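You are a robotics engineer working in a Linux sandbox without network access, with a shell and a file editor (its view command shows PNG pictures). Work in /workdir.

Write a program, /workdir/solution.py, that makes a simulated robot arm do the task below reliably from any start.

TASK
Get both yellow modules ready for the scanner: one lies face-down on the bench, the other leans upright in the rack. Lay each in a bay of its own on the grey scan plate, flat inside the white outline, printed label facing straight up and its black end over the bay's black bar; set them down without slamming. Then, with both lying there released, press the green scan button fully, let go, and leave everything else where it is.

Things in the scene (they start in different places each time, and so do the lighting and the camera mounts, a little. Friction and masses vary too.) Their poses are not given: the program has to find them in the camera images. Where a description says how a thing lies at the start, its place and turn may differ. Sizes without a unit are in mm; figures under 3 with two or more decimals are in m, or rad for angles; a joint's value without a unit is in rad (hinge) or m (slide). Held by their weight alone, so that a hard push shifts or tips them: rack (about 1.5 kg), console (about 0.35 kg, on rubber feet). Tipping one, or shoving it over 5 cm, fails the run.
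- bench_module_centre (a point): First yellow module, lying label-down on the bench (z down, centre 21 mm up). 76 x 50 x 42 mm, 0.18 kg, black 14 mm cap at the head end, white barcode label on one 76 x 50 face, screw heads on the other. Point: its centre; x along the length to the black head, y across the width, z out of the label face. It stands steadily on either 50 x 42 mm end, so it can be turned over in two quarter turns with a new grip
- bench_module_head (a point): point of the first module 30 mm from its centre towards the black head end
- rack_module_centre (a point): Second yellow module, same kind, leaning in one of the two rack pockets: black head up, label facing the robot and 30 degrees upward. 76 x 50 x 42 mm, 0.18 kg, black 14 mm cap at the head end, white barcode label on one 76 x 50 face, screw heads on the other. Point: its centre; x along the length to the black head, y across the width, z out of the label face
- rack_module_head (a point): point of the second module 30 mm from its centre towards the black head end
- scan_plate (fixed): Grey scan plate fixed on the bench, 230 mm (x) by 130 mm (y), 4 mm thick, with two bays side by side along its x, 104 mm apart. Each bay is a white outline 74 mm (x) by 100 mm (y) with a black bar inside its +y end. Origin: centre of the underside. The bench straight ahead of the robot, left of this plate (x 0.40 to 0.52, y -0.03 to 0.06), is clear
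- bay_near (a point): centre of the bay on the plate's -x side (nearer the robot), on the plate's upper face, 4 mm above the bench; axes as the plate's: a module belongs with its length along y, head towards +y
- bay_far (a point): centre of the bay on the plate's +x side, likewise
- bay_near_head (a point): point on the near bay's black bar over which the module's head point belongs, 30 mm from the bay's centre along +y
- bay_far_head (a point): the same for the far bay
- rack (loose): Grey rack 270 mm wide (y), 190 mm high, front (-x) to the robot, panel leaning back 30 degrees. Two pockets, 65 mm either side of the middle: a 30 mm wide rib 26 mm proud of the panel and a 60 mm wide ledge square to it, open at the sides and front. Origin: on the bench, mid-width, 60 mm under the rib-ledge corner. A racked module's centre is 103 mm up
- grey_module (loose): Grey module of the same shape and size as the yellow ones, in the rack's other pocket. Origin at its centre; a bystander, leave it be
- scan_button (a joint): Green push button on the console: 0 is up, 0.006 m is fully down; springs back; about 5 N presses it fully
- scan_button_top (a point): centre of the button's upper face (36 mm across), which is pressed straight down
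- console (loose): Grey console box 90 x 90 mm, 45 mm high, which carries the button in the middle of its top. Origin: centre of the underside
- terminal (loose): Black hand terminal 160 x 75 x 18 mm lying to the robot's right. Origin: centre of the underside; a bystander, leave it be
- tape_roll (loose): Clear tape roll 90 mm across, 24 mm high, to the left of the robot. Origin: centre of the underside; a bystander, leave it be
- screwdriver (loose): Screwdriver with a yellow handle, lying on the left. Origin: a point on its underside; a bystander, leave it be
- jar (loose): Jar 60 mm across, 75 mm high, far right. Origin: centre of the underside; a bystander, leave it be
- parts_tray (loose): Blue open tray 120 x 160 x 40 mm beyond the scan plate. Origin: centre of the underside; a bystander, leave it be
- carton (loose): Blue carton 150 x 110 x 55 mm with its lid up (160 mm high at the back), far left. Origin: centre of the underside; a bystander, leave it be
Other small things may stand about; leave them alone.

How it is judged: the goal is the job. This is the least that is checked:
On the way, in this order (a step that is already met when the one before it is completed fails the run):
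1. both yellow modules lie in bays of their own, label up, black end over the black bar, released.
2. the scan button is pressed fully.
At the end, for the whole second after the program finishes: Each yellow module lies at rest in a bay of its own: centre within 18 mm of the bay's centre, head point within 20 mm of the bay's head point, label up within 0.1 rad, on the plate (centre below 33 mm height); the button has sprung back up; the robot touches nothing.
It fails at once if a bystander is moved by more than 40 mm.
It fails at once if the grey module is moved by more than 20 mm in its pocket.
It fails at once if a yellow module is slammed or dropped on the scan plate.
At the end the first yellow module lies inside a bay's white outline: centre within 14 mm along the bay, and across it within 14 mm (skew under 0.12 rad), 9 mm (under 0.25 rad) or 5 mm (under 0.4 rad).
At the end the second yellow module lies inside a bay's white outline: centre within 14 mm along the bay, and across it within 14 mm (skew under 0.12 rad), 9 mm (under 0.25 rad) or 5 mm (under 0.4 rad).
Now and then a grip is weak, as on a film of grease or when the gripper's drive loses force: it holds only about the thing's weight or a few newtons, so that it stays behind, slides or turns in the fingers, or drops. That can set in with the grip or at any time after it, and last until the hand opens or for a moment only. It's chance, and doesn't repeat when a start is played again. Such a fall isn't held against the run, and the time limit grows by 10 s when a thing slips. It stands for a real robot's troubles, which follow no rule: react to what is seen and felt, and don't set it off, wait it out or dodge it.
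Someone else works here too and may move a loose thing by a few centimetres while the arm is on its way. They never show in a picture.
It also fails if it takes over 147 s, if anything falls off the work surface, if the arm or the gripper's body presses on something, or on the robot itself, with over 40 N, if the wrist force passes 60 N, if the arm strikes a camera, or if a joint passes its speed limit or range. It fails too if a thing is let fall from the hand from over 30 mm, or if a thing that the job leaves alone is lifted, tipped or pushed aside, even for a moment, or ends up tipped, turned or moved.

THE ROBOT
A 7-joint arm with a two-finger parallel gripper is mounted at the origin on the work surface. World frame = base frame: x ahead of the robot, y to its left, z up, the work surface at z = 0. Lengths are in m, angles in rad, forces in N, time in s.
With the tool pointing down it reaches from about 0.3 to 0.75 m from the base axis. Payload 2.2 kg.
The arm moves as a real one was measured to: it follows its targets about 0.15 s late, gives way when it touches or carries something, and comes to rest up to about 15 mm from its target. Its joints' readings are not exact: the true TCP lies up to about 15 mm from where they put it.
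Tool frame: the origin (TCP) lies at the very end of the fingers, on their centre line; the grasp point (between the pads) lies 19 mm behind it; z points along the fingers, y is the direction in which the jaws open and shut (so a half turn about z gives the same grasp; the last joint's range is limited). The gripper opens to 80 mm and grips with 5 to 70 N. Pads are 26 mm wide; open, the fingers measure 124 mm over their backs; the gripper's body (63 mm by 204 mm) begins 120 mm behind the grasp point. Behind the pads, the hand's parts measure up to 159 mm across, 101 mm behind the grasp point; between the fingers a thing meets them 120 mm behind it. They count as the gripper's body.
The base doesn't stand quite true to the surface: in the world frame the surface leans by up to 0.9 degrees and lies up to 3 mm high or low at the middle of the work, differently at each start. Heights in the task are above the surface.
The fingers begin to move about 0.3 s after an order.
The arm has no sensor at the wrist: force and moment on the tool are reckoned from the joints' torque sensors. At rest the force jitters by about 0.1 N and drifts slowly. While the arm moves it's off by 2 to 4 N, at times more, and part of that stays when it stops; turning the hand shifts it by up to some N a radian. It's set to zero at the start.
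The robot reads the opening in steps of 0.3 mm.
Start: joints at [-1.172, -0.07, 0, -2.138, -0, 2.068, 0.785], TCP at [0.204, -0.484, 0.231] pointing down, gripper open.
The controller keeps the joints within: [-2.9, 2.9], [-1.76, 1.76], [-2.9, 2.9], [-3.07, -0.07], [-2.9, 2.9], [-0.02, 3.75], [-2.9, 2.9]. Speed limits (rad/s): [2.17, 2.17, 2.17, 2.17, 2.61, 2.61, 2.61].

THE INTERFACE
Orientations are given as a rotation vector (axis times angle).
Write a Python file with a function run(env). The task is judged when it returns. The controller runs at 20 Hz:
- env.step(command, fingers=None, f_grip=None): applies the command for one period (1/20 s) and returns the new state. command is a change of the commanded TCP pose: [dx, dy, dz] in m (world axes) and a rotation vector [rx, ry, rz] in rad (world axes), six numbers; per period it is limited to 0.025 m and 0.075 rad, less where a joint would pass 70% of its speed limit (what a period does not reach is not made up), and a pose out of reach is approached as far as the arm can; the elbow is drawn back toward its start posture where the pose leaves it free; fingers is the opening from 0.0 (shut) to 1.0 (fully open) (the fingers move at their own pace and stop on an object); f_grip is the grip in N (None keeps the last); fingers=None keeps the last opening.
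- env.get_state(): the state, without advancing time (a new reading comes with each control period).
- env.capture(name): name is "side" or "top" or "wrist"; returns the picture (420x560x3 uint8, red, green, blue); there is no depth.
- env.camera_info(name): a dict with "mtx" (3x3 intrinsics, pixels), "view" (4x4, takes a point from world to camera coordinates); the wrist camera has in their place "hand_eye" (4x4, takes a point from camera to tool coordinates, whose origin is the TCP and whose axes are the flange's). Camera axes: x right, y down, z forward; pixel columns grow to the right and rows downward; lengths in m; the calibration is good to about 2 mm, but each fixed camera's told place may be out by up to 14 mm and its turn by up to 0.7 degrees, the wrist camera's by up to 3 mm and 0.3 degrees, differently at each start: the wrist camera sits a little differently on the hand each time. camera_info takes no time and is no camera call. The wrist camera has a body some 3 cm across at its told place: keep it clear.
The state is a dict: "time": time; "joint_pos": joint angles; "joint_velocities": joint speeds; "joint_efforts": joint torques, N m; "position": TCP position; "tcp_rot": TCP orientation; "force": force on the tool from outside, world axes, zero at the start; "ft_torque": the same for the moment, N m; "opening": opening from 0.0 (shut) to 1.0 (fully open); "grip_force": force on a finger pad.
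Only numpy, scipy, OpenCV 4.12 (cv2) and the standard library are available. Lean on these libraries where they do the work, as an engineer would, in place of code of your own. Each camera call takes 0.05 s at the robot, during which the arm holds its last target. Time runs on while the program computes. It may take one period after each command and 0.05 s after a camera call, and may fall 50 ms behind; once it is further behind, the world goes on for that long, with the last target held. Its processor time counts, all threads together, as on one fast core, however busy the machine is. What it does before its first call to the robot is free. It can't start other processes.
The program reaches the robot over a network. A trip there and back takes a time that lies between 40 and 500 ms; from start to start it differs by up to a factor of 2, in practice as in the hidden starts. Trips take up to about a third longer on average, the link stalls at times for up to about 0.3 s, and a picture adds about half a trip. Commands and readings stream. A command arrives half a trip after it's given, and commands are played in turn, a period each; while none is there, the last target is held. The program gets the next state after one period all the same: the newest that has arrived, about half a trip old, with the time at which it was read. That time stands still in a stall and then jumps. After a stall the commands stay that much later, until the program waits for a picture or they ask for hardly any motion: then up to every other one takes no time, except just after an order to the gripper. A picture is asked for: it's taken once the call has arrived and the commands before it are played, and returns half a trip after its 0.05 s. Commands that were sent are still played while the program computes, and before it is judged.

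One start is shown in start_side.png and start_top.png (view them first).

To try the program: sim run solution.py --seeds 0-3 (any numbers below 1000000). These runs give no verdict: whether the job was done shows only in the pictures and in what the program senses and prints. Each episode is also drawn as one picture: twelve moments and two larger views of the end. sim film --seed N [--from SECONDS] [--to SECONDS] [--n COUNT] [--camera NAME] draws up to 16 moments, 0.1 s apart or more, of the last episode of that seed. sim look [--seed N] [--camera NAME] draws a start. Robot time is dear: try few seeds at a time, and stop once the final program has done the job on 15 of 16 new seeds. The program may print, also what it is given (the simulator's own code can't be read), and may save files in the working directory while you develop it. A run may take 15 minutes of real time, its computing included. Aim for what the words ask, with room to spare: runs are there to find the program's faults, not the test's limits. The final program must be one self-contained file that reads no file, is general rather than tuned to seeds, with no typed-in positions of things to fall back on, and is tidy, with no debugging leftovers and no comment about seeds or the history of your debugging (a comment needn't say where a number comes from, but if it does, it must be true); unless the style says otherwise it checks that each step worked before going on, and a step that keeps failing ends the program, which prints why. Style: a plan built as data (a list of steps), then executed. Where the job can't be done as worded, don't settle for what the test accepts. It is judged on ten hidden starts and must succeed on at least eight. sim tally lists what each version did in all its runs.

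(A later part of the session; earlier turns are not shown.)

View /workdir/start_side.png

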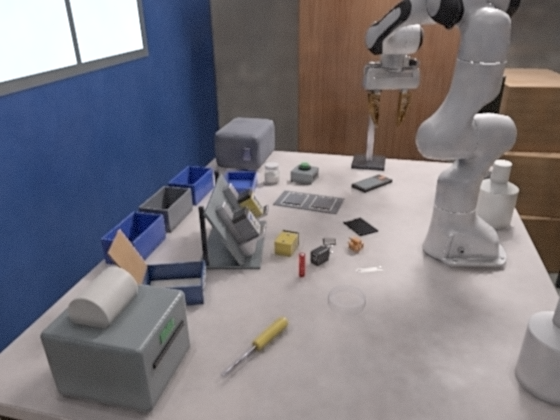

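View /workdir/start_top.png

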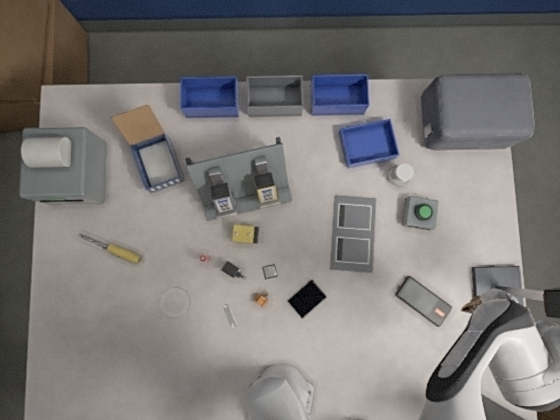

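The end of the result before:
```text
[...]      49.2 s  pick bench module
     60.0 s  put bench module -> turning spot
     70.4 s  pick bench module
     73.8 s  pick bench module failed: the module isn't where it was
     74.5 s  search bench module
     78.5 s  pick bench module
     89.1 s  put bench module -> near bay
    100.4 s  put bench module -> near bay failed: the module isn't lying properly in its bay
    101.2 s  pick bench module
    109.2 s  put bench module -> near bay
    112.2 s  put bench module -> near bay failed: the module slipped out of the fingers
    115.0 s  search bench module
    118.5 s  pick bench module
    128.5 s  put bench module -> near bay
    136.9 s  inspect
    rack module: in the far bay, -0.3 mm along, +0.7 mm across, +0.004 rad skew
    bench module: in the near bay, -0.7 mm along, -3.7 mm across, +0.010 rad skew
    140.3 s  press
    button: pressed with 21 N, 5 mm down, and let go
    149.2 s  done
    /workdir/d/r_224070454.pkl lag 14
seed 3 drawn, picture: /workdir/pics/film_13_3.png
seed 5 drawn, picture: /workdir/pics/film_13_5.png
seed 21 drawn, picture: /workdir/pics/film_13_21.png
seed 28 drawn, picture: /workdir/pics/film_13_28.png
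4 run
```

```bash
cd /workdir; python3 an.py d/r_223999800.pkl 27 90; cp m.png m4.png; cp m2.png m5.png; python3 an.py d/r_224070454.pkl 27 120
```

View /workdir/m4.png

View /workdir/m.png

View /workdir/m3.png

View /workdir/m2.png

```text
27.7 wrist tool [518.8 272.6  80.1 -53.2  12.3  76.1] op 79.8 F 0
      mod 151  0.11s ['[498.4 298.5  19.9] [179.2  -0.6  74.3]'] exp [513.9 281.8  20.2] [179.6  -0.5  74.7]
32.8 wrist tool [499.1 292.1  82.1  32.8  -7.9  73.7] op 79.8 F 0
      mod 151  0.09s ['[502.3 302.7  22.2] [179.   -0.8  74.8]'] exp [498.4 298.5  19.9] [179.2  -0.6  74.3]
34.6 wrist tool [502.2 305.1  28.8  35.  -10.   75. ] op 79.8 F 0
      mod 151  0.09s ['[502.3 302.9  22.6] [179.3  -1.1  74.7]'] exp [502.3 302.7  22.2] [179.   -0.8  74.8]
38.1 wrist tool [505.  306.2  77.5  34.  -10.9  75. ] op 47.5 F 40
      mod 36 held 0.13s ['[-1.3  1.1 -0.9] [  32.6    0.1 -180. ]'] exp [-1.1 -0.  -4. ] [ 35.   0. 180.]
41.8 wrist tool [414.3  18.6 114.5 -47.9 -29.2 120.6] op 47.5 F 40
      mod 36 held 0.11s ['[-1.7  1.3  0.1] [  31.3    0.1 -179.9]'] exp [-1.3  1.1 -0.9] [  32.6    0.1 -180. ]
48.6 wrist tool [423.5  27.5 113.2 -51.1 -30.6 120.2] op 79.8 F 0
      mod 151  0.10s ['[423.2  24.8  34.5] [-90.2  -1.4 119.5]'] exp [421.1  26.5  35. ] [-89.5  -0.6 120. ]
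51.8 wrist tool [423.   18.1 111.   30.6  16.3 118.8] op 79.8 F 0
      mod 151  0.02s ['[421.4  25.1  32.6] [-90.2  -1.5 119.8]'] exp [423.2  24.8  34.5] [-90.2  -1.4 119.5]
53.7 wrist tool [417.5  30.1  40.   31.7  16.6 120.3] op 79.8 F 0
      mod 151  0.07s ['[422.7  25.8  35.2] [-90.2  -1.7 119.9]'] exp [421.4  25.1  32.6] [-90.2  -1.5 119.8]
57.3 wrist tool [426.   28.7 110.8  31.5  15.8 120.8] op 47.8 F 40
      mod 36 held 0.06s ['[  0.9   2.7 -17.4] [ 125.   -0. -180.]'] exp [-1.8 -0.  -3.1] [125.   0. 180.]
63.2 wrist tool [421.   36.  105.1  32.1  15.8 120.5] op 79.8 F 0
      mod 151  0.08s ['[417.6  31.5  35.3] [-90.6  -2.  119.9]'] exp [421.5  27.   48.2] [-90.7  -1.9 119.9]
65.0 wrist tool [419.   28.6 116.4  32.1  16.2 119.7] op 79.8 F 0
      mod 151  0.07s ['[417.3  32.1  32.8] [-90.6  -2.1 119.4]'] exp [417.6  31.5  35.3] [-90.6  -2.  119.9]
67.1 wrist tool [411.2  30.7  36.8  31.   16.4 119.9] op 79.8 F 0
      mod 151  0.06s ['[421.5  27.4  48.3] [-90.6  -2.1 119.4]'] exp [417.3  32.1  32.8] [-90.6  -2.1 119.4]
69.6 wrist tool [423.3  24.2 132.5  32.3  15.6 119.3] op 79.8 F 0
      mod 151  0.16s ['[417.3  31.9  33.3] [-90.6  -2.1 119.6]'] exp [421.5  27.4  48.3] [-90.6  -2.1 119.4]
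71.8 wrist tool [410.8  30.9  34.1  31.   16.6 120. ] op 79.8 F 0
      mod 151  0.06s ['[421.6  27.6  47.8] [-90.5  -2.3 119.7]'] exp [417.3  31.9  33.3] [-90.6  -2.1 119.6]
74.3 wrist tool [423.5  24.3 132.2  32.3  15.6 119.7] op 79.8 F 0
      mod 151  0.08s ['[417.6  31.6  34. ] [-90.5  -2.4 119.9]'] exp [421.6  27.6  47.8] [-90.5  -2.3 119.7]
76.5 wrist tool [410.8  30.8  34.8  31.   16.6 120.5] op 79.8 F 0
      mod 151  0.14s ['[418.   32.3  35. ] [-90.4  -2.4 119.5]'] exp [417.6  31.6  34. ] [-90.5  -2.4 119.9]
80.2 wrist tool [422.3  38.8 110.2  32.4  15.1 120.6] op 47.8 F 40
      mod 36 held 0.02s ['[  1.5   2.6 -17.8] [ 125.    -0.  -179.9]'] exp [-1.2 -0.  -3.5] [125.   0. 180.]
86.1 wrist tool [416.5  43.4 104.5  32.4  15.2 120.4] op 79.8 F 0
      mod 151  0.07s ['[412.3  36.8  34.5] [-90.6  -2.2 119.3]'] exp [416.3  32.2  47.8] [-90.7  -2.2 119.3]
86.7 top tool [416.5  43.4 104.5  32.4  15.2 120.4] op 79.8 F 0
27.5 wrist tool [ 471.4 -333.9   83.7  -23.4    9.4   65. ] op 79.8 F 0
      mod 151  0.11s ['[ 469.  -329.2   26.3] [-0.8 -0.4 65.1]'] exp [ 468.3 -328.4   27.5] [-0.2 -0.9 65.1]
      plate [ 423.6 -305.6    5.7] [ -0.9   0.7 -25. ]
31.4 wrist tool [568.9 237.3  75.3 -26.2  19.2  55.5] op 79.8 F 0
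      mod 151  0.11s ['[560.1 236.2  20.9] [179.2  -0.5  56.4]'] exp [567.3 239.9  22.3] [179.6  -0.4  56.8]
33.4 wrist tool [555.  231.8  27.7 -29.1  19.2  56.4] op 79.8 F 0
      mod 151  0.10s ['[560.8 236.3  22.3] [178.6  -0.6  56.5]'] exp [560.1 236.2  20.9] [179.2  -0.5  56.4]
37.4 wrist tool [562.  236.   78.8 -28.   17.9  56.1] op 47.8 F 40
      mod 36 held 0.06s ['[ 0.3 -0.5 -3.3] [-35.4   0.  179.8]'] exp [ 0.1 -0.  -3.2] [-35.   0. 180.]
41.7 wrist tool [417.9  26.6 111.6  50.  -22.6  60.3] op 47.8 F 40
      mod 36 held 0.07s ['[ 0.6 -0.5 -4.3] [-35.   -0.  179.7]'] exp [ 0.3 -0.5 -3.3] [-35.4   0.  179.8]
49.2 wrist tool [427.9  30.6 118.3  48.2 -29.1  59.6] op 79.8 F 0
      mod 151  0.19s ['[424.2  28.7  37.2] [90.1 -0.7 59.9]'] exp [421.6  27.9  39.7] [89.1 -0.6 59.8]
53.4 wrist tool [426.6  30.  116.7  -3.3  -4.8 -29.2] op 79.8 F 0
      mod 151  0.18s ['[421.4  28.1  36.1] [90.3  2.  58.8]'] exp [424.2  28.7  37.2] [90.1 -0.7 59.9]
55.8 wrist tool [420.2  27.6  37.8  -2.   -1.8 -31.4] op 79.8 F 0
      mod 151  0.17s ['[423.7  26.1  39.3] [90.4 -0.5 59.5]'] exp [421.4  28.1  36.1] [90.3  2.  58.8]
60.0 wrist tool [425.7  23.7 111.5  -3.7  -4.5 -30.6] op 39.9 F 40
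      mod 36 held 0.05s ['[-1.3  0.  -3.1] [-90.1  -4.5  89.9]'] exp [-1.2 -0.  -3.8] [-90.  -5.  90.]
63.0 wrist tool [423.5   2.2 119.6   2.7  -3.   45.5] op 39.9 F 40
      mod 36 held 0.05s ['[ 0.7  0.1 -7.1] [-90.1  -5.8  89.8]'] exp [-1.3  0.  -3.1] [-90.1  -4.5  89.9]
70.4 wrist tool [424.6   6.7 115.9   4.9  -4.8  44.9] op 79.8 F 0
      mod 151  0.16s ['[423.1   4.2  38.3] [ 90.1  -1.2 134.4]'] exp [422.    4.7  43. ] [ 90.1  -0.6 135. ]
73.8 wrist tool [427.6   3.2 118.1 -28.2 -30.1 135.5] op 79.8 F 0
      mod 151  0.18s [] exp [423.1   4.2  38.3] [ 90.1  -1.2 134.4]
78.5 wrist tool [394.7   1.4 232.    0.2   2.9   1.3] op 79.8 F 0
      mod 151  0.17s ['[421.7   1.8  32.9] [ 90.    0.9 134.5]'] 
82.8 wrist tool [423.7  -0.7 107.4 -40.4 -34.4 134.1] op 79.8 F 0
      mod 151  0.11s ['[422.3   5.7  41.8] [ 90.   -0.3 135.9]'] exp [421.7   1.8  32.9] [ 90.    0.9 134.5]
85.0 wrist tool [424.5   1.5  46.5 -38.5 -39.4 136.2] op 79.8 F 0
      mod 151  0.10s ['[422.7   4.3  39.3] [ 89.7  -0.5 134.3]'] exp [422.3   5.7  41.8] [ 90.   -0.3 135.9]
89.1 wrist tool [427.5   1.9 112.8 -38.6 -39.  134.2] op 47.5 F 40
      mod 36 held 0.15s ['[ 2.6 -0.5 -8.1] [-143.2    0.1 -179.9]'] exp [ 2.2 -0.  -4. ] [-145.    0. -180.]
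93.3 wrist tool [ 395.2 -238.3   78.7   32.8  -13.    68.2] op 47.5 F 40
      mod 36 held 0.11s ['[ 2.6 -0.6 -5.7] [-141.6    0.1 -179.7]'] exp [ 2.6 -0.5 -8.1] [-143.2    0.1 -179.9]
      plate None
100.4 wrist tool [ 382.4 -285.    85.9   35.2  -17.2   67.1] op 69.9 F 0
      mod 151  0.09s ['[ 377.2 -278.9   30.4] [-1.9 -0.6 66.3]'] exp [ 373.7 -281.1   33. ] [-1.1 -0.5 65.8]
      plate [ 421.4 -311.6   11.2] [ -0.9   0.6 -25.5]
103.1 wrist tool [ 380.9 -275.2   91.4   15.9   -8.1   66.2] op 69.9 F 0
      mod 151  0.07s ['[ 377.  -278.7   31.6] [-1.5 -0.7 66.4]'] exp [ 377.2 -278.9   30.4] [-1.9 -0.6 66.3]
105.2 wrist tool [ 374.2 -277.5   36.6   14.7   -7.5   66.4] op 69.9 F 0
      mod 151  0.17s ['[ 377.4 -279.2   30.1] [-0.7 -0.8 66.5]'] exp [ 377.  -278.7   31.6] [-1.5 -0.7 66.4]
109.2 wrist tool [ 381.3 -278.8   83.6   14.2   -7.2   66.5] op 47.5 F 40
      mod 36 held 0.14s ['[-0.7 -0.6 -6.5] [-162.5    0.1 -179.7]'] exp [-0.5 -0.  -4.5] [-165.    0.  180.]
110.9 wrist tool [ 361.9 -316.    88.1   15.8   -9.3   64.2] op 47.5 F 40
      mod 36 held 0.18s ['[-1.5 -0.6 -5.9] [-159.7    0.1 -179.8]'] exp [-0.7 -0.6 -6.5] [-162.5    0.1 -179.7]
      plate [ 422.4 -310.4   10.2] [ -1.    0.6 -25.4]
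118.5 wrist tool [ 349.3 -275.4  238.8   -0.9    0.2  -38.1] op 79.8 F 0
      mod 151  0.19s ['[ 353.5 -280.2   28.1] [ 0.   1.5 71.3]', '[ 469.7 -335.1   30.8] [-0.1 -2.8 65. ]']
```

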